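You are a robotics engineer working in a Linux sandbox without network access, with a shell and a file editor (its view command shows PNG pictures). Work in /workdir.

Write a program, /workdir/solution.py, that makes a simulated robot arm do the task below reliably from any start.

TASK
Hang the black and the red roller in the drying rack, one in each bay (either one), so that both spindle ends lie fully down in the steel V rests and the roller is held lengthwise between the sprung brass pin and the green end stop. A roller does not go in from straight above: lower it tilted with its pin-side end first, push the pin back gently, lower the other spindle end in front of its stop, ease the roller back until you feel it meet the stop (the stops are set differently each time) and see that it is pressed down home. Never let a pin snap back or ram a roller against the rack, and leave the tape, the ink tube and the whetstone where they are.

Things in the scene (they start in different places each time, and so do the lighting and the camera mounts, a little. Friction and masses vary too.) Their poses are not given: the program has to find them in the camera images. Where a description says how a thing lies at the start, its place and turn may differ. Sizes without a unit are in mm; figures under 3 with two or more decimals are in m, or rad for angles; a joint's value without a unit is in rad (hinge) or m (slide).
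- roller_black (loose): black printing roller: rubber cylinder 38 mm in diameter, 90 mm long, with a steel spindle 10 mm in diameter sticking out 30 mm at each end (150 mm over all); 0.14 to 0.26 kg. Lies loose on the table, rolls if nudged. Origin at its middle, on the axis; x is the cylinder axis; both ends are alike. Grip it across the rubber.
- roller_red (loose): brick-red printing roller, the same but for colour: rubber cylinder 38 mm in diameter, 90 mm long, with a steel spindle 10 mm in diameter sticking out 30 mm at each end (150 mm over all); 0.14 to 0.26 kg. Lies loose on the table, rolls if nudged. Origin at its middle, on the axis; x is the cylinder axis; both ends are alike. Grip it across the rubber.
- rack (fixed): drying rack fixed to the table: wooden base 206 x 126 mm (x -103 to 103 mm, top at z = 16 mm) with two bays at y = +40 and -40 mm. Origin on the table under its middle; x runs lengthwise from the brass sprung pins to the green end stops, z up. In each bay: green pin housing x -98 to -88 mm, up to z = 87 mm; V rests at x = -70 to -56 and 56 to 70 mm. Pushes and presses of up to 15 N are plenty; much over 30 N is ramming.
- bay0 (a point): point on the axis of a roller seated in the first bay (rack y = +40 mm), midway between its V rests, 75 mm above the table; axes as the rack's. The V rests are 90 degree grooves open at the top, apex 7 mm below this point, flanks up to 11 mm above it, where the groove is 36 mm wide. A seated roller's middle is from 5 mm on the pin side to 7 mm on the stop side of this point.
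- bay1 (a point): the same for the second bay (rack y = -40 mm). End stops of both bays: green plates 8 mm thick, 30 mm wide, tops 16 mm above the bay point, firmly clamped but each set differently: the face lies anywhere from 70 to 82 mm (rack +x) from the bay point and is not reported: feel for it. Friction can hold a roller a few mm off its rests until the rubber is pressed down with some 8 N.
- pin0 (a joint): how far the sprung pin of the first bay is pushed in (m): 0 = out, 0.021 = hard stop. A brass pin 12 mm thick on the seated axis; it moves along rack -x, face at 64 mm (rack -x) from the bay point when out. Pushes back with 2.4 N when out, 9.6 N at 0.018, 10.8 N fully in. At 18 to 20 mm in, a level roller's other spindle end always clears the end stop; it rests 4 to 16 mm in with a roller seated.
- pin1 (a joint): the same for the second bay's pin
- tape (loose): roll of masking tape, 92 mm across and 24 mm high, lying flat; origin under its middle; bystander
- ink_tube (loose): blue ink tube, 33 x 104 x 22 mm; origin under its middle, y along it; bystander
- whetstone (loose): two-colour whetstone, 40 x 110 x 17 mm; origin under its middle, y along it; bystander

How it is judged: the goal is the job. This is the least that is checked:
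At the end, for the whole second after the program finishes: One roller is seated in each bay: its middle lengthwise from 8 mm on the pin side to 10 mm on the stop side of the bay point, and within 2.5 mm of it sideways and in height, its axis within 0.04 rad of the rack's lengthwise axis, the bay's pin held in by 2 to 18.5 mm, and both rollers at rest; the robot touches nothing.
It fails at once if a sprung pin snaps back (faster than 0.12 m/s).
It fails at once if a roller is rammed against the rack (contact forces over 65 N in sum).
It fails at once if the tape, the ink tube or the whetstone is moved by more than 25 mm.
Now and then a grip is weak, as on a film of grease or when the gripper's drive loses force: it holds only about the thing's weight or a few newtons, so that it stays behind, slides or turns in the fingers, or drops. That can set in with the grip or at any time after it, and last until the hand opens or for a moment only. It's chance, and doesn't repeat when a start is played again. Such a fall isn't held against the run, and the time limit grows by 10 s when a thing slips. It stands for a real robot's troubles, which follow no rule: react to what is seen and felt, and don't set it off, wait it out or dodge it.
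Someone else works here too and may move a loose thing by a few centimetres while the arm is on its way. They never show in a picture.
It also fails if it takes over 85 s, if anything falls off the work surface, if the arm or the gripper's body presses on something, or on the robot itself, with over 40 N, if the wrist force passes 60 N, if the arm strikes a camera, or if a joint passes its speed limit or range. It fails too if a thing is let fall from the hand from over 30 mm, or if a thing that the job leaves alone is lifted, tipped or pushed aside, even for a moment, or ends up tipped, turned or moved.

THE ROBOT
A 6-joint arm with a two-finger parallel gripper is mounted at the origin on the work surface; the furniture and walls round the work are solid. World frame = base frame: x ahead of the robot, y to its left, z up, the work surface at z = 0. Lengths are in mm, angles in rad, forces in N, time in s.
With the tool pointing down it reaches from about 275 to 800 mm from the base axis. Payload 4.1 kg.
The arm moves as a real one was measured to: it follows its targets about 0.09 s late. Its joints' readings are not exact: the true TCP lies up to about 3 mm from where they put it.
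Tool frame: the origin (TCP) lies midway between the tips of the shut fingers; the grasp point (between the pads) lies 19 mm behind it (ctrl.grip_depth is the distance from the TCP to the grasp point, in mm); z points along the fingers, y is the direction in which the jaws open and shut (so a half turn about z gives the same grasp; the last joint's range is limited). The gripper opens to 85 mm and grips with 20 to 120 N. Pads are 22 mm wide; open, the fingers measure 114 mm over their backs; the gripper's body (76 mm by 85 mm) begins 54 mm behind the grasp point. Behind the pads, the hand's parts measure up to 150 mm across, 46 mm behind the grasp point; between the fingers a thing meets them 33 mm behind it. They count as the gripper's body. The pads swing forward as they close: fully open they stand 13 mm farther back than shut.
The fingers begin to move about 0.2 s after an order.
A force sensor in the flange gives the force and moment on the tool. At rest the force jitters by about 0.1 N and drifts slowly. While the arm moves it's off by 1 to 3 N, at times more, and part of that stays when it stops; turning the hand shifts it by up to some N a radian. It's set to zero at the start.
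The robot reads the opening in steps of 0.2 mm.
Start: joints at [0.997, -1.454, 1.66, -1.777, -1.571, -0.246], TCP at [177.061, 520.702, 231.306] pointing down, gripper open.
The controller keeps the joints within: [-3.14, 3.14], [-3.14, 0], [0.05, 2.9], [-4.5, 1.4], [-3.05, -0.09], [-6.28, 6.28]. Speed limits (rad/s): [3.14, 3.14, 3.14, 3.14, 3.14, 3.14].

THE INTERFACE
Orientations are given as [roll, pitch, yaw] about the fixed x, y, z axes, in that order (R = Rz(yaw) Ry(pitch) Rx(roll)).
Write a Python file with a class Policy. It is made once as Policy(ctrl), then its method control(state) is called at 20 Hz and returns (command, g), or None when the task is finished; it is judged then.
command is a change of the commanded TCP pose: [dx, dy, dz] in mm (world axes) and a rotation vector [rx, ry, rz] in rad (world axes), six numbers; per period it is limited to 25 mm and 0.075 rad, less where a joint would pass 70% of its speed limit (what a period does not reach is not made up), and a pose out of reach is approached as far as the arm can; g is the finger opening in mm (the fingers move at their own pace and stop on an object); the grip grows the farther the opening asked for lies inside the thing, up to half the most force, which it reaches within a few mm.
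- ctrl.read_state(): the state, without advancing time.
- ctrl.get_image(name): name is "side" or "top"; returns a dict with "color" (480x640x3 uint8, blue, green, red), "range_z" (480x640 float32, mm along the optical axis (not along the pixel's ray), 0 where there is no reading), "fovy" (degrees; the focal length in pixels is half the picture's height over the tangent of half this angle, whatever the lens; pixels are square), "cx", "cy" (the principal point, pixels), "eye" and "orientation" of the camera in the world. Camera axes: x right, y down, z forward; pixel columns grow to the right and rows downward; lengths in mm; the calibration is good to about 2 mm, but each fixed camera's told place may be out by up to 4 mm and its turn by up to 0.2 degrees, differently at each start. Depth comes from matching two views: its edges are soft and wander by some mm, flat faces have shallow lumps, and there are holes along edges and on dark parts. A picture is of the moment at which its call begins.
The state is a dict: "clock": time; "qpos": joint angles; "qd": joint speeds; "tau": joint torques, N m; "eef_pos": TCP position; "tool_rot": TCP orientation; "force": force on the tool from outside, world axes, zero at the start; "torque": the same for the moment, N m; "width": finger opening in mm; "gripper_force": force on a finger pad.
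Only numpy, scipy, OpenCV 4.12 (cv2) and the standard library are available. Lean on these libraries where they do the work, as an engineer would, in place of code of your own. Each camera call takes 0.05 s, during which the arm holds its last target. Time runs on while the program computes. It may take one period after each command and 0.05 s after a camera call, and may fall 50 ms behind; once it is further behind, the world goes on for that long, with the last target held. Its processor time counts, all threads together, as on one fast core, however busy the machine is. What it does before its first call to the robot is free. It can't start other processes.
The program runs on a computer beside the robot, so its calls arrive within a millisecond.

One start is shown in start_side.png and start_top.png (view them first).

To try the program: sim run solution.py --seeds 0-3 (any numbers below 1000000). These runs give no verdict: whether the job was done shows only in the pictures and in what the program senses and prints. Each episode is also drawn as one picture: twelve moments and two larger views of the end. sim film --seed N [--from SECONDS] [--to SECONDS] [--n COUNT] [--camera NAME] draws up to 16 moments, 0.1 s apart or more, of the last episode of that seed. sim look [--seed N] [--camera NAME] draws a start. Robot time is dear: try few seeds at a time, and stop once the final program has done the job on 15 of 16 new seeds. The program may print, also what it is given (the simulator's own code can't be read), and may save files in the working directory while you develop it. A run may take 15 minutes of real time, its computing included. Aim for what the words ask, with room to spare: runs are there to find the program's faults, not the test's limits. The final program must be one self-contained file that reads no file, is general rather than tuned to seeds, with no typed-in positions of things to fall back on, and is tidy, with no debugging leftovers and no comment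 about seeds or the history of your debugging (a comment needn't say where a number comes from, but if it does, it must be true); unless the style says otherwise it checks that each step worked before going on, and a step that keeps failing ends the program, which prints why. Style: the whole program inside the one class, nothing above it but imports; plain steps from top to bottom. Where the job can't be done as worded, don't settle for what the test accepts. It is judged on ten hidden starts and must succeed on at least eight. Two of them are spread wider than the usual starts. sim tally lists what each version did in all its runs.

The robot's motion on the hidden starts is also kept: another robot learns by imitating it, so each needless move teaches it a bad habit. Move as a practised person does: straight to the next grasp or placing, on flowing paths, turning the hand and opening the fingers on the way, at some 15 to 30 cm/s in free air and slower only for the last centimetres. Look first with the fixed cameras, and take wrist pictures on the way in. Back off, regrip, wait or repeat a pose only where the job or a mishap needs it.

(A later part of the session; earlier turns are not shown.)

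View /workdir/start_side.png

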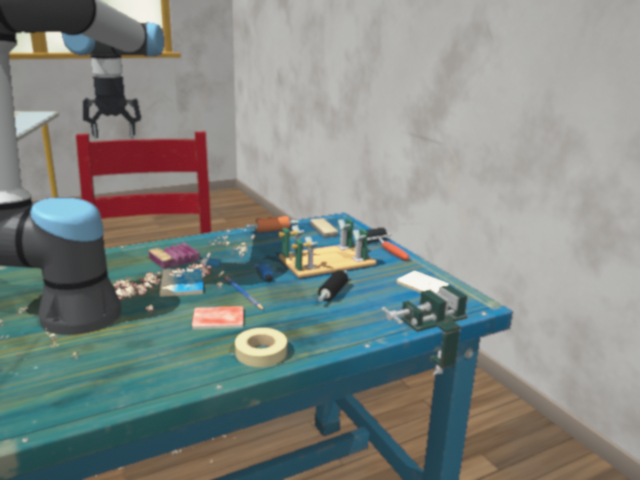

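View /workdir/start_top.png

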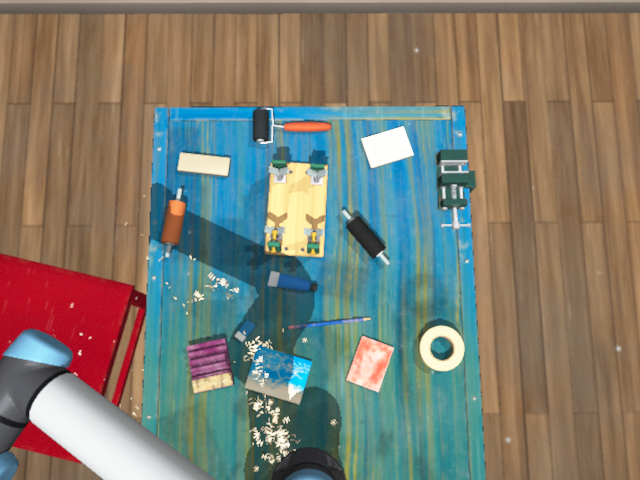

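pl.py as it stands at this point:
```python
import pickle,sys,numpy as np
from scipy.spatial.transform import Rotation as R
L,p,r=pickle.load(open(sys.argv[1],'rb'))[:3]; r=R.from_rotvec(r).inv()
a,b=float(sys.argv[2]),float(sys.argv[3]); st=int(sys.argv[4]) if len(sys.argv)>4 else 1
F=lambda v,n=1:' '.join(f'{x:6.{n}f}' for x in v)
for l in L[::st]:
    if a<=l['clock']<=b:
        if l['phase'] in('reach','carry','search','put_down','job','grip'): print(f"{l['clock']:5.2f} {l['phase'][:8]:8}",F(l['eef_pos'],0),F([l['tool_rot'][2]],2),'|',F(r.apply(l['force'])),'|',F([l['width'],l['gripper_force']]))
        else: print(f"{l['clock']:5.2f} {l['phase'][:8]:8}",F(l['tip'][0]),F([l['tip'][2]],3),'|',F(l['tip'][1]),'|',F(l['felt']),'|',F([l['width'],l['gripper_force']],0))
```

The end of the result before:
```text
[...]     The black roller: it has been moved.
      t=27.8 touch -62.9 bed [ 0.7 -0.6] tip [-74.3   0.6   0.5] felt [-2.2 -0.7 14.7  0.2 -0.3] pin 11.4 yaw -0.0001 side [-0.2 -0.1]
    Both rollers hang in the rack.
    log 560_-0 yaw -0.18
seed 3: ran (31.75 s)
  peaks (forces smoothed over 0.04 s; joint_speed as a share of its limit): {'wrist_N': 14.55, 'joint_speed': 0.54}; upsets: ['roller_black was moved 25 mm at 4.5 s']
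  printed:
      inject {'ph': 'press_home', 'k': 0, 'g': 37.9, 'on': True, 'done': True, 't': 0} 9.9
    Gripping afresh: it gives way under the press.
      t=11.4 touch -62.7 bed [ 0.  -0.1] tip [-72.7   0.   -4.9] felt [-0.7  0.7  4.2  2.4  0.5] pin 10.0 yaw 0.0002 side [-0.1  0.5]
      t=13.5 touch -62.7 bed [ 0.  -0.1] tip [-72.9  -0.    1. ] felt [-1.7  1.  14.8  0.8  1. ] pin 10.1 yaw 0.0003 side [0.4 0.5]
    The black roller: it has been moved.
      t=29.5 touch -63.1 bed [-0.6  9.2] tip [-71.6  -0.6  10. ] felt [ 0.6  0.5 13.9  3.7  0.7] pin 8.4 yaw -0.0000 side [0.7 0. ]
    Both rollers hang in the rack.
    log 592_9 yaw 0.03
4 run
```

```bash
cd /workdir; python3 pl.py logs/L580_41.pkl 5.4 14.7 2; python3 pl.py logs/L592_9.pkl 20 29.6 2
```

```bash
cd /workdir; sim film --seed 1 --from 4.2 --to 11 --n 12
```

```text
 5.45 find_pin  -53.6    0.0   13.5  0.300 |  -53.2   -0.0   14.8 |    0.0   -0.2    0.1    0.0    0.0 |     36     60
 5.55 find_pin  -54.8    0.0   10.5  0.300 |  -53.5    0.0   14.0 |    0.3   -0.1    0.9    0.2    0.1 |     36     60
 5.65 find_pin  -56.0    0.0    7.5  0.300 |  -54.7   -0.0   11.1 |   -0.5   -0.3    0.3   -0.0    0.0 |     36     60
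 5.75 find_pin  -57.2    0.0    4.5  0.300 |  -55.8    0.0    8.2 |    0.6   -0.4    0.3    0.0   -0.0 |     36     60
 5.85 find_pin  -58.8    0.0    4.0  0.300 |  -57.0   -0.0    5.2 |    0.3    0.1   -0.5   -0.0    0.1 |     36     60
 5.95 find_pin  -60.8    0.0    4.0  0.300 |  -58.5   -0.0    3.9 |    0.9   -0.4   -0.2    0.1    0.0 |     36     60
 6.05 find_pin  -62.8    0.0    4.0  0.300 |  -60.4   -0.0    3.8 |    0.1   -0.2    0.0   -0.0    0.1 |     36     60
 6.15 find_pin  -64.8    0.0    4.0  0.300 |  -62.4   -0.0    3.8 |    0.5    0.1   -0.3    0.0    0.1 |     36     60
 6.25 find_pin  -65.8   -0.0    3.8  0.300 |  -64.3   -0.0    3.8 |    3.0   -0.3   -0.0    2.8   -0.0 |     36     60
 6.35 find_pin  -65.8   -0.0    3.8  0.300 |  -65.5   -0.0    3.9 |    3.4    0.3    0.2    3.2    0.1 |     36     60
 6.45 bed_tip   -63.2   -0.0    2.5  0.300 |  -65.6   -0.0    3.8 |    2.6    0.1    0.4    2.7    0.1 |     36     60
 6.55 bed_tip   -61.4   -0.0    1.4  0.300 |  -63.8   -0.0    3.0 |   -0.2   -0.6    0.3    0.0    0.0 |     36     60
 6.65 bed_tip   -61.4    0.1    0.3  0.300 |  -62.0    0.1    1.6 |   -0.9    1.0    1.7   -1.0    1.2 |     36     60
 6.75 bed_tip   -61.4    0.3   -0.0  0.300 |  -61.6    0.3    0.6 |   -0.9    1.4    3.8   -0.9    1.2 |     36     60
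 6.85 bed_tip   -61.4    0.5   -0.2  0.300 |  -61.4    0.4    0.1 |   -0.8    1.4    4.1   -0.7    1.3 |     36     60
 6.95 bed_tip   -61.4    0.7   -0.2  0.300 |  -61.4    0.6   -0.0 |   -1.2    1.5    4.3   -0.5    1.2 |     36     60
 7.05 bed_tip   -61.4    0.8   -0.4  0.300 |  -61.4    0.8   -0.1 |   -0.9    0.8    4.0   -0.5    0.9 |     36     60
 7.15 bed_tip   -61.4    1.0   -0.6  0.300 |  -61.4    0.9   -0.2 |   -1.0    1.1    3.9   -0.3    1.1 |     36     60
 7.25 bed_tip   -61.4    1.2   -0.8  0.300 |  -61.4    1.1   -0.4 |   -0.6    1.3    3.7   -0.1    1.2 |     36     60
 7.35 bed_tip   -61.4    1.3   -1.0  0.300 |  -61.4    1.3   -0.6 |   -0.1    1.5    4.2    0.1    1.1 |     36     60
 7.45 bed_tip   -61.4    1.5   -1.1  0.300 |  -61.3    1.4   -0.8 |    0.1    0.9    4.0    0.2    1.2 |     36     60
 7.55 bed_tip   -61.4    1.7   -1.2  0.300 |  -61.3    1.6   -0.9 |    0.1    0.9    4.1    0.2    0.9 |     36     60
 7.65 bed_tip   -61.4    1.8   -1.4  0.300 |  -61.3    1.8   -1.1 |    0.4    1.0    4.0    0.3    1.1 |     36     60
 7.75 bed_tip   -61.4    2.0   -1.6  0.300 |  -61.4    1.9   -1.2 |    0.3    1.3    3.6    0.3    1.0 |     36     60
 7.85 bed_tip   -61.4    2.1   -1.8  0.300 |  -61.3    2.0   -1.4 |    0.6    0.7    4.1    0.5    0.6 |     36     60
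 7.95 bed_tip   -61.4    2.1   -1.8  0.300 |  -61.3    2.1   -1.6 |    0.8    0.6    4.4    0.4    0.2 |     36     60
 8.05 push_pin  -64.4    2.1    0.6  0.284 |  -61.4    2.1   -1.6 |    2.8    1.0    4.1    2.6    0.5 |     36     60
 8.15 push_pin  -67.4    2.1    2.2  0.268 |  -63.5    2.1   -0.0 |    2.6    0.6    0.6    2.9    0.8 |     36     60
 8.25 push_pin  -70.4    2.1    2.2  0.252 |  -66.4    2.1    1.8 |    3.9   -0.3   -1.3    4.2    0.6 |     36     60
 8.35 push_pin  -73.4    2.1    2.2  0.236 |  -69.3    2.0    2.2 |    4.4   -1.9    1.7    4.8   -0.8 |     38     60
 8.45 push_pin  -76.4    2.1    2.2  0.220 |  -72.5    2.0    2.2 |    0.5   -0.0    0.6    1.1    0.1 |     38     60
 8.55 push_pin  -79.4    2.1    2.2  0.204 |  -75.2    2.1    2.4 |    3.8    0.6    2.9    4.9    0.7 |     38     60
 8.65 meet_sto  -80.3    2.1    2.2  0.196 |  -78.1    2.1    2.5 |    3.6   -0.5    3.2    4.8    0.5 |     38     60
 8.75 meet_sto  -80.3    2.1    2.8  0.196 |  -79.8    2.1    2.6 |    3.0    0.3    3.9    4.5    0.4 |     38     60
 8.85 meet_sto  -79.1    2.1    2.8  0.196 |  -79.9    2.1    2.9 |    3.5    0.4    0.9    4.4    0.4 |     38     60
 8.95 press_ho  -79.8    2.1    2.6  0.196 |  -79.5    2.2    2.9 |   -2.9   -0.2    3.7   -1.1    0.1 |     38     60
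 9.05 press_ho  -79.9    2.1    2.0  0.196 |  -79.5    2.2    2.8 |    0.1   -0.6    4.0    1.8    0.2 |     38     60
 9.15 press_ho  -79.9    2.1    1.6  0.196 |  -79.6    2.2    2.5 |    0.3   -0.1    4.9    2.1    0.4 |     38     60
 9.25 press_ho  -79.9    2.1    1.1  0.196 |  -79.7    2.2    2.0 |   -0.1   -0.1    5.3    1.8    0.4 |     38     60
 9.35 press_ho  -79.9    2.1    0.6  0.196 |  -79.7    2.2    1.5 |    0.4    0.0    5.1    1.8    0.4 |     38     60
 9.45 press_ho  -80.0    2.1    0.1  0.196 |  -79.7    2.2    1.0 |   -0.1   -0.1    4.9    1.7    0.3 |     38     60
 9.55 press_ho  -80.0    2.1   -0.4  0.196 |  -79.7    2.2    0.5 |    0.1   -0.3    4.8    1.8    0.2 |     38     60
 9.65 press_ho  -80.0    2.1   -0.9  0.196 |  -79.8    2.2    0.0 |    0.1   -0.8    5.1    1.7    0.1 |     38     60
 9.75 press_ho  -80.0    2.1   -1.4  0.196 |  -79.8    2.2   -0.5 |   -0.0   -1.0    4.8    1.8    0.0 |     38     60
 9.85 press_ho  -80.0    2.1   -1.8  0.196 |  -79.8    2.2   -0.9 |    0.4   -0.6    5.4    1.8    0.1 |     38     60
 9.95 press_ho  -80.1    2.1   -2.3  0.196 |  -79.8    2.2   -1.4 |    0.2   -0.8    5.5    1.8    0.0 |     38     60
10.05 press_ho  -80.1    2.1   -2.8  0.196 |  -79.8    2.1   -1.9 |   -0.2   -0.9    5.1    1.7   -0.1 |     38     60
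10.15 press_ho  -80.1    2.1   -3.2  0.196 |  -79.9    2.1   -2.4 |    0.2   -0.4    5.4    1.8   -0.0 |     38     60
10.25 press_ho  -80.1    2.1   -3.7  0.196 |  -79.9    2.1   -2.8 |   -0.1   -0.7    5.6    1.9   -0.1 |     38     60
10.35 press_ho  -80.2    2.1   -4.2  0.196 |  -79.9    2.1   -3.3 |    0.3   -0.9    5.3    1.8   -0.1 |     38     60
10.45 press_ho  -80.2    2.1   -4.6  0.196 |  -79.9    2.1   -3.8 |    0.1   -0.4    5.1    1.8   -0.1 |     38     60
10.55 press_ho  -80.2    2.1   -5.1  0.196 |  -79.9    2.1   -4.2 |    0.2   -0.3    5.3    1.7   -0.1 |     38     60
10.65 press_ho  -80.2    2.1   -5.6  0.196 |  -80.0    2.1   -4.7 |    0.4   -0.4    5.6    1.9   -0.1 |     38     60
10.75 press_ho  -80.2    2.1   -6.0  0.196 |  -80.0    2.1   -5.1 |   -0.2   -0.5    5.5    1.8   -0.1 |     38     60
10.85 press_ho  -80.3    2.1   -6.5  0.196 |  -80.0    2.1   -5.6 |   -0.1   -0.4    5.6    1.8   -0.1 |     38     60
10.95 press_ho  -80.3    2.1   -6.9  0.196 |  -80.0    2.1   -6.1 |    0.1   -0.3    5.4    1.8   -0.2 |     38     60
11.05 press_ho  -80.3    2.1   -7.4  0.196 |  -80.0    2.1   -6.5 |    0.3   -0.3    5.3    1.9   -0.2 |     38     60
11.15 press_ho  -80.3    2.1   -7.9  0.196 |  -80.0    2.1   -7.0 |   -0.2   -0.5    4.8    1.8   -0.3 |     38     60
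11.25 press_ho  -80.3    2.1   -8.4  0.196 |  -80.1    2.1   -7.5 |   -0.2   -0.7    4.9    1.8   -0.2 |     38     60
11.35 press_ho  -80.4    2.1   -8.9  0.196 |  -80.1    2.1   -8.0 |   -0.5   -0.6    4.8    1.8   -0.2 |     38     60
11.45 press_ho  -80.4    2.1   -9.4  0.196 |  -80.1    2.1   -8.4 |   -0.4   -0.6    4.7    1.8   -0.3 |     38     60
11.55 press_ho  -80.4    2.1   -9.9  0.196 |  -80.2    2.1   -9.0 |   -0.0   -0.1    5.0    1.9   -0.2 |     38     60
11.65 press_ho  -80.5    2.1  -10.3  0.196 |  -80.2    2.1   -9.4 |   -0.3   -0.2    5.3    1.9   -0.2 |     38     60
11.75 press_ho  -80.5    2.1  -10.8  0.196 |  -80.2    2.1   -9.9 |    0.2   -0.7    5.1    1.8   -0.2 |     38     60
11.85 press_ho  -80.5    2.1  -11.3  0.196 |  -80.2    2.1  -10.4 |    0.1   -0.6    5.1    1.9   -0.2 |     38     60
11.95 press_ho  -80.5    2.1  -11.8  0.196 |  -80.3    2.1  -10.9 |    0.7   -0.4    4.7    1.9   -0.3 |     38     60
12.05 press_ho  -80.5    2.1  -12.3  0.196 |  -80.3    2.1  -11.4 |    0.1   -0.5    4.7    1.9   -0.3 |     38     60
12.15 press_ho  -80.6    2.1  -12.8  0.196 |  -80.3    2.1  -11.8 |    0.7   -0.4    4.9    1.9   -0.2 |     38     60
12.25 press_ho  -80.6    2.1  -13.3  0.196 |  -80.3    2.1  -12.3 |    0.3   -0.1    5.0    1.8   -0.2 |     38     60
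12.35 press_ho  -80.6    2.1  -13.8  0.196 |  -80.3    2.1  -12.8 |    0.1   -0.1    5.1    1.8   -0.2 |     38     60
12.45 press_ho  -80.6    2.1  -14.2  0.196 |  -80.3    2.1  -13.3 |   -0.2   -0.3    5.3    1.9   -0.2 |     38     60
12.55 press_ho  -80.6    2.1  -14.7  0.196 |  -80.4    2.1  -13.8 |    0.3   -0.2    5.5    2.0   -0.2 |     38     60
12.65 press_ho  -80.6    2.1  -15.2  0.196 |  -80.4    2.1  -14.3 |    0.4   -0.0    5.4    2.0   -0.2 |     38     60
12.75 press_ho  -80.7    2.1  -15.6  0.196 |  -80.4    2.1  -14.7 |   -0.0   -0.2    5.6    1.9   -0.2 |     38     60
12.85 press_ho  -80.7    2.1  -16.1  0.196 |  -80.4    2.1  -15.2 |    0.3   -0.1    5.4    1.9   -0.3 |     38     60
12.95 release   -80.7    2.1  -16.3  0.196 |  -80.4    2.1  -15.7 |    0.3   -0.5    5.4    2.0   -0.2 |     38     60
13.05 release   -80.7    2.1  -16.3  0.196 |  -80.4    2.1  -16.0 |    0.6   -0.4    5.8    2.0   -0.2 |     38      3
13.15 release   -80.7    2.1  -16.3  0.196 |  -80.4    2.1  -16.0 |    0.6   -0.4    5.9    1.8   -0.3 |     38      3
13.25 regrip    -79.8    2.1  -14.2  0.171 |  -80.7    2.1  -16.3 |    0.4   -0.4    2.1    1.3   -0.1 |     51      0
13.35 regrip    -78.1    2.1   -9.8  0.122 |  -80.6    2.1  -15.2 |   -0.7   -0.3    2.0    0.9   -0.1 |     54      0
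13.45 regrip    -76.5    2.1   -5.5  0.073 |  -78.7    2.1  -11.1 |   -0.9    0.4    2.0    1.6    0.0 |     54      0
13.55 regrip    -74.8    2.1   -1.1  0.024 |  -76.9    2.2   -6.7 |   -0.2    0.2    0.8    1.9   -0.1 |     54      0
13.65 grip        590     83     62  -0.21 |    4.9   -5.2   -0.7 |   54.1    0.0
13.75 grip        591     82     63  -0.21 |    6.3   -4.4   -0.2 |   54.1    0.0
13.85 grip        590     82     63  -0.21 |    5.5   -4.3   -0.3 |   54.1    0.0
13.95 grip        590     82     63  -0.21 |    5.0   -4.2   -0.2 |   40.8    0.0
14.05 press_ho  -74.0    2.1    0.4  0.000 |  -73.8    2.1    1.1 |   -1.0   -0.1    3.1    1.6   -0.5 |     37     60
14.15 press_ho  -74.0    2.0   -0.0  0.001 |  -73.8    2.1    0.9 |   -3.2   -0.4    8.8   -0.6   -0.9 |     37     60
14.25 press_ho  -74.2    2.0   -0.2  0.002 |  -73.7    2.1    0.7 |   -4.3   -1.1   12.5   -1.8   -1.2 |     37     60
14.35 press_ho  -74.3    2.0   -0.3  0.002 |  -73.8    2.0    0.6 |   -4.0   -1.1   13.5   -1.6   -1.1 |     37     60
14.45 press_ho  -74.4    2.0   -0.5  0.002 |  -73.8    2.0    0.5 |   -3.5   -1.1   14.0   -1.0   -1.0 |     37     60
14.55 press_ho  -74.5    2.0   -0.5  0.002 |  -73.8    2.0    0.5 |   -2.9   -0.8   14.4   -0.4   -0.8 |     37     60
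14.65 release   -74.5    2.0   -0.5  0.002 |  -73.8    2.1    0.4 |   -2.2   -0.8   14.4    0.1   -0.7 |     37     60
20.00 carry       463   -135     51   1.39 |   -0.8    0.6   -3.1 |   35.7   62.8
20.10 carry       463   -136     77   1.39 |    0.0   -1.3   -3.5 |   35.7   62.8
20.20 carry       463   -136     98   1.39 |   -0.5   -0.5   -2.7 |   35.7   62.8
20.30 carry       464   -135    113   1.38 |   -1.9    0.4   -3.3 |   35.7   62.8
20.40 carry       471   -130    125   1.33 |   -1.7   -1.1   -3.2 |   35.7   62.9
20.50 carry       485   -121    133   1.23 |   -0.3   -0.3   -1.5 |   35.7   63.0
20.60 carry       498   -111    137   1.11 |    0.0   -0.6   -2.4 |   35.7   63.1
20.70 carry       510   -103    138   0.99 |   -1.4   -1.3   -2.9 |   35.7   63.1
20.80 carry       522    -95    139   0.87 |    0.2   -1.0   -3.4 |   35.7   63.1
20.90 carry       532    -88    140   0.75 |    0.1   -0.9   -2.3 |   35.7   63.1
21.00 carry       543    -81    140   0.63 |    0.1   -0.5   -2.4 |   35.7   63.1
21.10 carry       554    -73    139   0.50 |   -0.6   -1.2   -2.3 |   35.7   63.1
21.20 carry       566    -65    138   0.38 |    1.2   -1.1   -2.6 |   35.7   63.1
21.30 carry       579    -56    136   0.25 |   -0.1   -1.7   -2.3 |   35.7   63.1
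21.40 carry       594    -46    131   0.14 |   -0.1   -0.6   -1.0 |   35.7   63.1
21.50 carry       607    -36    121   0.06 |    1.5   -0.2   -2.2 |   35.7   63.1
21.60 carry       614    -32    111   0.04 |   -0.0   -0.7   -2.7 |   35.7   63.1
21.70 carry       616    -30    104   0.03 |    0.7   -1.2   -2.4 |   35.7   63.1
21.80 tare      -52.4    0.0   14.9  0.300 |  -52.7    0.1   15.3 |   -0.2   -0.2   -1.0   -0.4    0.0 |     36     63
21.90 tare      -52.4    0.0   14.9  0.300 |  -52.6    0.1   14.7 |   -0.1    0.2   -0.4   -0.3   -0.0 |     36     63
22.00 find_pin  -53.6    0.0   11.9  0.300 |  -52.6    0.0   14.6 |    0.2    0.0    0.4    0.2   -0.0 |     36     63
22.10 find_pin  -54.8    0.0    8.9  0.300 |  -53.4    0.0   12.6 |   -0.5   -0.0   -0.3    0.0   -0.0 |     36     63
22.20 find_pin  -56.0    0.0    5.9  0.300 |  -54.6    0.0    9.6 |   -0.4   -0.1   -0.3    0.0   -0.0 |     36     63
22.30 find_pin  -57.2    0.0    3.9  0.300 |  -55.8    0.1    6.6 |    0.1    0.0    0.1    0.3   -0.0 |     36     63
22.40 find_pin  -57.6    0.0    5.3  0.300 |  -56.3   -0.0    4.9 |    8.0    0.4    4.9    9.3    0.5 |     36     63
22.50 find_pin  -56.9    0.0    5.3  0.300 |  -56.7   -0.0    5.8 |    8.3    0.2    3.7    9.4    0.6 |     36     63
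22.60 find_pin  -55.4    0.0    5.3  0.300 |  -56.5    0.0    5.8 |    4.7    0.1    2.9    5.7    0.7 |     36     63
22.70 find_pin  -54.6    0.0    7.1  0.300 |  -55.7    0.0    5.4 |   -0.5   -0.2    0.0    0.2   -0.0 |     36     63
22.80 find_pin  -54.6    0.0   10.6  0.300 |  -55.0    0.1    6.1 |   -0.2   -0.2   -1.1   -0.0    0.0 |     36     63
22.90 find_pin  -56.0    0.0   12.3  0.300 |  -54.8    0.1    9.3 |   -0.4    0.0   -0.8    0.0    0.0 |     36     63
23.00 find_pin  -58.8    0.0   12.3  0.300 |  -55.5    0.0   11.9 |    0.6   -0.6   -0.6    0.3   -0.1 |     36     63
23.10 bed_tip   -60.1    0.0   11.7  0.300 |  -58.1    0.1   12.1 |   -0.1    0.0   -0.8   -0.1   -0.0 |     36     63
23.20 bed_tip   -60.1    0.0   10.4  0.300 |  -60.0    0.0   11.8 |    0.0    0.3   -0.8   -0.2   -0.0 |     36     63
23.30 bed_tip   -60.1    0.0    9.1  0.300 |  -60.3    0.1   10.6 |    0.9   -0.1   -0.6    0.1   -0.1 |     36     63
23.40 bed_tip   -60.1   -0.0    8.0  0.300 |  -60.2   -0.0    9.4 |    0.8   -1.2    1.4    0.6   -0.7 |     36     63
23.50 bed_tip   -60.1   -0.2    7.4  0.300 |  -60.1   -0.1    8.4 |    1.2   -1.5    2.8    1.0   -1.1 |     36     63
23.60 bed_tip   -60.1   -0.4    7.1  0.300 |  -60.0   -0.3    7.8 |    1.0   -1.5    3.9    1.1   -1.2 |     36     63
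23.70 bed_tip   -60.1   -0.4    7.1  0.300 |  -59.9   -0.5    7.5 |    0.8   -0.6    4.5    1.1   -0.6 |     36     63
23.80 find_pin  -59.4   -0.5    8.4  0.300 |  -59.9   -0.5    7.4 |    0.9   -0.1    4.8    1.1   -0.1 |     36     64
23.90 find_pin  -57.9   -0.5   10.9  0.300 |  -59.8   -0.5    7.9 |   -2.8   -0.7    1.9   -2.9   -0.8 |     36     64
24.00 settle    -57.1   -0.5   12.1  0.300 |  -58.5   -0.5   10.0 |   -0.1   -0.1   -0.7    0.0   -0.1 |     36     63
24.10 find_pin  -58.1   -0.5   12.1  0.300 |  -57.3   -0.4   11.8 |    0.1   -0.2   -0.4    0.2    0.1 |     36     63
24.20 find_pin  -60.1   -0.5   12.1  0.300 |  -57.9   -0.4   11.9 |   -0.0   -0.0   -0.8    0.1    0.1 |     36     63
24.30 find_pin  -62.1   -0.5   12.1  0.300 |  -59.7   -0.4   11.9 |   -0.6    0.4   -0.6    0.0    0.0 |     36     63
24.40 find_pin  -64.1   -0.5   12.1  0.300 |  -61.7   -0.4   11.9 |   -0.3    0.1   -0.7   -0.0    0.1 |     36     63
24.50 find_pin  -65.0   -0.4   12.0  0.300 |  -63.5   -0.4   12.0 |    2.9   -0.2   -0.4    3.1    0.1 |     36     63
24.60 find_pin  -65.0   -0.4   12.0  0.300 |  -64.8   -0.4   12.0 |    3.3   -0.4   -0.2    3.3   -0.0 |     36     63
24.70 bed_tip   -62.4   -0.4   10.7  0.300 |  -64.8   -0.4   12.0 |    2.7   -0.5   -0.0    2.8    0.1 |     36     63
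24.80 bed_tip   -60.6   -0.4    9.5  0.300 |  -63.0   -0.4   11.1 |    1.8   -0.2    0.8    2.2    0.3 |     36     63
24.90 bed_tip   -60.6   -0.4    8.2  0.300 |  -61.2   -0.4    9.7 |   -0.6   -0.5    0.2   -0.4   -0.5 |     36     63
25.00 bed_tip   -60.6   -0.5    7.3  0.300 |  -60.7   -0.5    8.5 |   -0.7   -0.2    2.4   -0.2   -0.5 |     36     63
25.10 bed_tip   -60.6   -0.5    7.2  0.300 |  -60.6   -0.6    7.7 |   -0.2    0.3    4.4    0.5   -0.2 |     36     63
25.20 push_pin  -63.6   -0.5    9.6  0.284 |  -60.6   -0.6    7.5 |    1.6    0.2    4.6    2.5   -0.4 |     36     63
25.30 push_pin  -66.6   -0.5   11.4  0.268 |  -62.7   -0.6    9.1 |    3.9   -0.6    0.7    4.4   -0.6 |     36     63
25.40 push_pin  -69.6   -0.5   11.4  0.252 |  -65.6   -0.6   10.9 |    3.9   -0.6   -2.0    4.8   -0.6 |     36     63
25.50 push_pin  -72.6   -0.5   11.4  0.236 |  -68.5   -0.6   11.3 |    5.1   -1.1   -3.0    6.2   -0.9 |     36     63
25.60 push_pin  -75.6   -0.5   11.4  0.220 |  -71.4   -0.6   11.4 |    6.0   -1.2   -3.2    7.1   -0.8 |     36     63
25.70 push_pin  -78.6   -0.5   11.4  0.204 |  -74.4   -0.6   11.4 |    7.0   -1.8   -2.6    8.4   -0.8 |     36     63
25.80 push_pin  -81.5   -0.5   11.4  0.190 |  -77.3   -0.6   11.4 |    8.5   -0.8   -2.6    9.7   -0.8 |     36     63
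25.90 push_pin  -82.9   -0.5   11.4  0.190 |  -80.1   -0.6   11.5 |    9.4   -1.3   -2.6   11.1   -0.8 |     36     63
26.00 push_pin  -83.6   -0.5   11.4  0.190 |  -81.9   -0.6   11.5 |   10.0   -1.0   -3.8   11.7   -1.2 |     36     63
26.10 lower_en  -83.6   -0.5   11.4  0.158 |  -82.8   -0.5   11.6 |    9.9   -0.7   -3.4   12.0   -1.2 |     36     63
26.20 lower_en  -83.6   -0.5   11.4  0.126 |  -83.0   -0.6   11.6 |   10.3   -0.7   -3.4   12.5   -0.8 |     36     63
26.30 lower_en  -83.6   -0.5   11.4  0.094 |  -82.9   -0.6   11.5 |   10.3   -0.7   -3.9   13.1   -0.7 |     36     63
26.40 lower_en  -83.6   -0.5   11.4  0.062 |  -82.9   -0.6   11.5 |   10.9   -1.2   -3.5   13.5   -0.7 |     36     63
26.50 lower_en  -83.6   -0.5   11.4  0.030 |  -82.9   -0.6   11.5 |   10.4   -0.2   -4.2   14.0   -0.7 |     36     63
26.60 lower_en  -83.6   -0.5   11.4  0.013 |  -82.8   -0.6   11.4 |   11.1   -1.1   -3.8   14.6   -0.7 |     36     63
26.70 lower_en  -83.6   -0.5   11.4  0.001 |  -82.8   -0.6   11.4 |   10.6   -0.8   -4.5   14.9   -0.7 |     36     63
26.80 meet_sto  -83.0   -0.5   11.4  0.000 |  -82.8   -0.6   11.4 |   11.7   -1.4   -4.9   15.7   -0.7 |     36     63
26.90 meet_sto  -81.8   -0.6   11.4  0.000 |  -82.5   -0.6   11.4 |    9.9   -1.4   -4.7   14.4   -0.7 |     36     63
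27.00 meet_sto  -80.6   -0.6   11.4  0.000 |  -81.5   -0.6   11.4 |   10.0   -1.1   -4.7   14.1   -0.5 |     36     63
27.10 meet_sto  -79.4   -0.6   11.4  0.000 |  -80.3   -0.6   11.3 |    9.1   -0.6   -4.8   13.4   -0.4 |     36     63
27.20 meet_sto  -78.2   -0.6   11.4  0.000 |  -79.2   -0.6   11.3 |    8.0   -1.1   -5.1   12.5   -0.3 |     36     63
27.30 meet_sto  -77.0   -0.6   11.4  0.000 |  -78.1   -0.6   11.3 |    6.7   -1.0   -5.0   11.5   -0.3 |     36     63
27.40 meet_sto  -75.8   -0.6   11.4  0.000 |  -77.0   -0.6   11.3 |    6.1   -0.7   -4.8   10.3   -0.3 |     36     63
27.50 meet_sto  -74.6   -0.6   11.4  0.000 |  -75.9   -0.6   11.2 |    4.9   -0.5   -5.0    9.5   -0.3 |     36     63
27.60 meet_sto  -73.4   -0.6   11.4  0.000 |  -74.7   -0.6   11.2 |    4.9   -0.8   -4.9    9.1   -0.3 |     36     63
27.70 meet_sto  -72.2   -0.6   11.4  0.000 |  -73.5   -0.6   11.2 |    4.6   -1.4   -4.5    8.8   -0.3 |     36     63
27.80 meet_sto  -71.0   -0.6   11.4  0.000 |  -72.3   -0.6   11.2 |    4.3   -1.0   -4.2    8.7   -0.3 |     36     63
27.90 press_ho  -71.8   -0.6   11.1  0.000 |  -71.4   -0.6   11.2 |   -5.1   -0.8    1.9   -1.3    0.2 |     36     63
28.00 press_ho  -72.0   -0.6   10.5  0.000 |  -71.5   -0.7   11.2 |   -1.3   -1.3    2.5    2.5   -0.1 |     36     63
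28.10 press_ho  -72.0   -0.6   10.0  0.000 |  -71.6   -0.6   10.9 |    0.0   -0.9    5.0    4.0    0.1 |     36     63
28.20 press_ho  -72.0   -0.6    9.6  0.000 |  -71.6   -0.7   10.6 |   -0.5   -0.6    7.4    3.2    0.4 |     36     64
28.30 press_ho  -72.1   -0.6    9.3  0.000 |  -71.5   -0.7   10.3 |   -1.4   -0.3    9.9    2.1    0.6 |     36     64
28.40 press_ho  -72.1   -0.6    9.1 -0.000 |  -71.5   -0.7   10.1 |   -1.5   -0.2   11.7    1.6    0.8 |     36     64
28.50 press_ho  -72.2   -0.5    9.0 -0.001 |  -71.6   -0.7   10.0 |   -1.4    0.0   12.3    1.5    0.8 |     36     64
28.60 press_ho  -72.2   -0.5    8.9 -0.002 |  -71.6   -0.6    9.9 |   -0.9    0.1   12.1    2.0    0.9 |     36     64
28.70 press_ho  -72.3   -0.5    8.8 -0.003 |  -71.6   -0.6    9.8 |   -0.9    0.8   13.0    2.1    1.4 |     36     64
28.80 press_ho  -72.3   -0.5    8.9 -0.005 |  -71.6   -0.6    9.7 |   -0.8    0.6   13.8    2.1    1.3 |     36     64
28.90 press_ho  -72.3   -0.5    8.9 -0.007 |  -71.6   -0.6    9.8 |   -0.2    0.7   13.7    2.4    1.1 |     36     64
29.00 press_ho  -72.4   -0.4    9.0 -0.009 |  -71.6   -0.6    9.9 |    0.3    0.5   12.8    3.0    1.0 |     36     64
29.10 press_ho  -72.4   -0.4    9.0 -0.011 |  -71.6   -0.6    9.9 |    0.4    0.6   13.7    3.2    0.9 |     36     64
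29.20 press_ho  -72.4   -0.4    9.0 -0.011 |  -71.6   -0.6   10.0 |   -0.0    0.7   14.0    2.9    1.0 |     36     64
29.30 press_ho  -72.4   -0.4    8.9 -0.012 |  -71.6   -0.6    9.9 |    0.5    0.6   14.1    3.4    0.9 |     36     64
29.40 press_ho  -72.4   -0.4    8.9 -0.013 |  -71.6   -0.6    9.9 |    0.3    0.7   14.8    3.3    0.8 |     36     64
29.50 release   -72.4   -0.4    8.9 -0.014 |  -71.6   -0.6   10.0 |    0.6    0.5   13.9    3.7    0.7 |     36     64
29.60 release   -72.4   -0.4    8.9 -0.014 |  -71.5   -0.6   10.0 |    0.8    0.4   14.4    3.6    0.8 |     36     64
```

```text
picture: /workdir/pics/part_0_1.png
```

View /workdir/pics/part_0_1.png

```bash
cd /workdir; python3 pl.py logs/L592_9.pkl 19 20.1; python3 - <<'E'
import cv2,glob,numpy as np
T=[cv2.resize(cv2.imread(sorted(glob.glob(f'pics/film_*_{k}.png'),key=lambda f:int(f.split('_')[1]))[-1])[820:970,830:1010],None,fx=3.5,fy=3.5,interpolation=cv2.INTER_CUBIC) for k in range(4)]
cv2.imwrite('pics/a.png',np.vstack([np.hstack(T[:2]),np.hstack(T[2:])]))
E
```

View /workdir/pics/a.png

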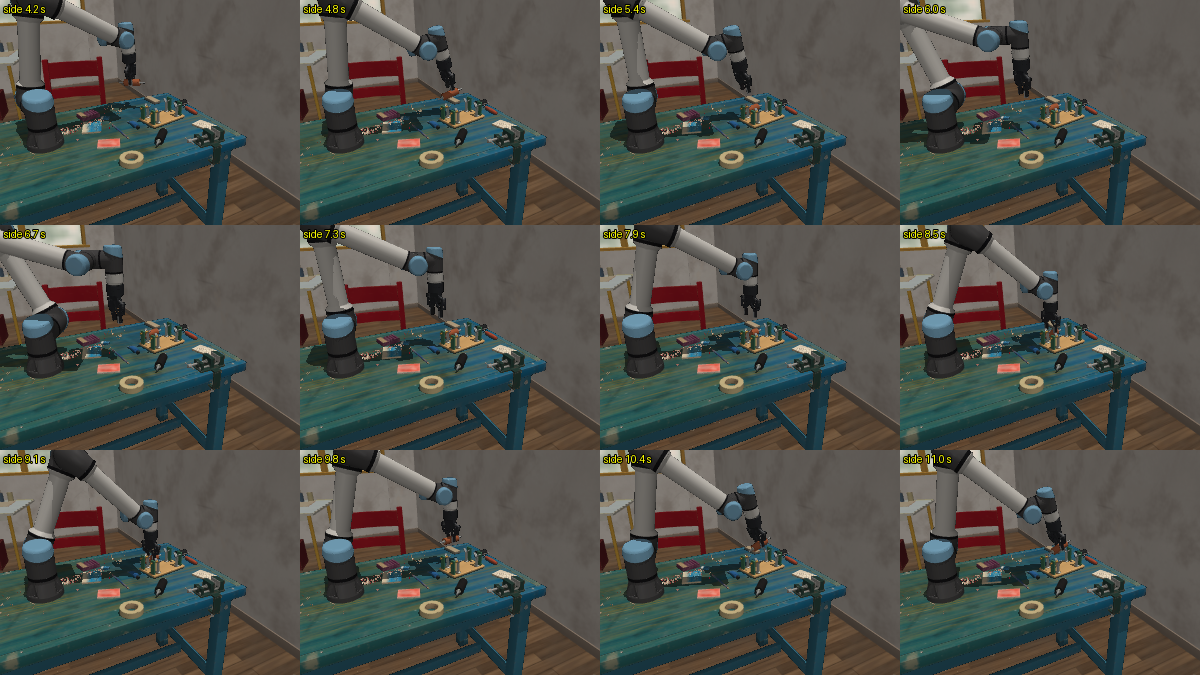

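```text
19.00 reach       463   -136     19   1.39 |   -0.5   -0.4   -0.7 |   63.9    0.0
19.05 reach       463   -136     16   1.39 |   -0.1   -0.0   -0.5 |   63.9    0.0
19.10 reach       463   -136     12   1.39 |   -0.2   -0.1   -0.8 |   63.9    0.0
19.15 reach       463   -136      9   1.39 |   -0.3   -0.2   -1.4 |   63.9    0.0
19.20 grip        463   -136      7   1.39 |   -0.1   -0.5   -1.5 |   63.9    0.0
19.25 grip        463   -136      6   1.39 |   -0.5   -0.5   -0.3 |   63.9    0.0
19.30 grip        463   -136      6   1.39 |   -0.5   -0.3    0.1 |   63.9    0.0
19.35 grip        463   -136      6   1.39 |   -0.7   -0.4    0.1 |   63.9    0.0
19.40 grip        463   -136      6   1.39 |   -0.5   -0.7   -0.1 |   63.9    0.0
19.45 grip        463   -136      6   1.39 |   -0.5   -0.7    0.1 |   58.1    0.0
19.50 grip        463   -136      6   1.39 |   -0.7   -0.7    0.2 |   50.8    0.0
19.55 grip        463   -136      6   1.39 |   -0.4   -0.5   -0.1 |   43.4    0.0
19.60 carry       463   -136      6   1.39 |   -7.8    4.5   22.8 |   36.4   58.5
19.65 carry       463   -136      6   1.39 |    1.4   -0.9   -0.3 |   36.2   59.8
19.70 carry       463   -136      7   1.39 |    0.1    0.2   -3.3 |   36.2   60.1
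19.75 carry       463   -135      9   1.39 |   -0.2   -0.3   -3.8 |   36.2   60.1
19.80 carry       463   -135     14   1.39 |    0.2   -0.3   -4.6 |   36.2   60.1
19.85 carry       463   -135     20   1.39 |    0.4   -0.6   -4.6 |   36.5   48.5
19.90 carry       463   -135     28   1.39 |   -0.1    0.0   -3.6 |   37.2   23.5
19.95 carry       463   -135     39   1.39 |   -1.4    0.3   -4.5 |   37.2   20.3
20.00 carry       463   -135     51   1.39 |   -0.8    0.6   -3.1 |   35.7   62.8
20.05 carry       463   -136     64   1.39 |   -0.4   -0.1   -3.0 |   35.7   62.8
20.10 carry       463   -136     77   1.39 |    0.0   -1.3   -3.5 |   35.7   62.8
```

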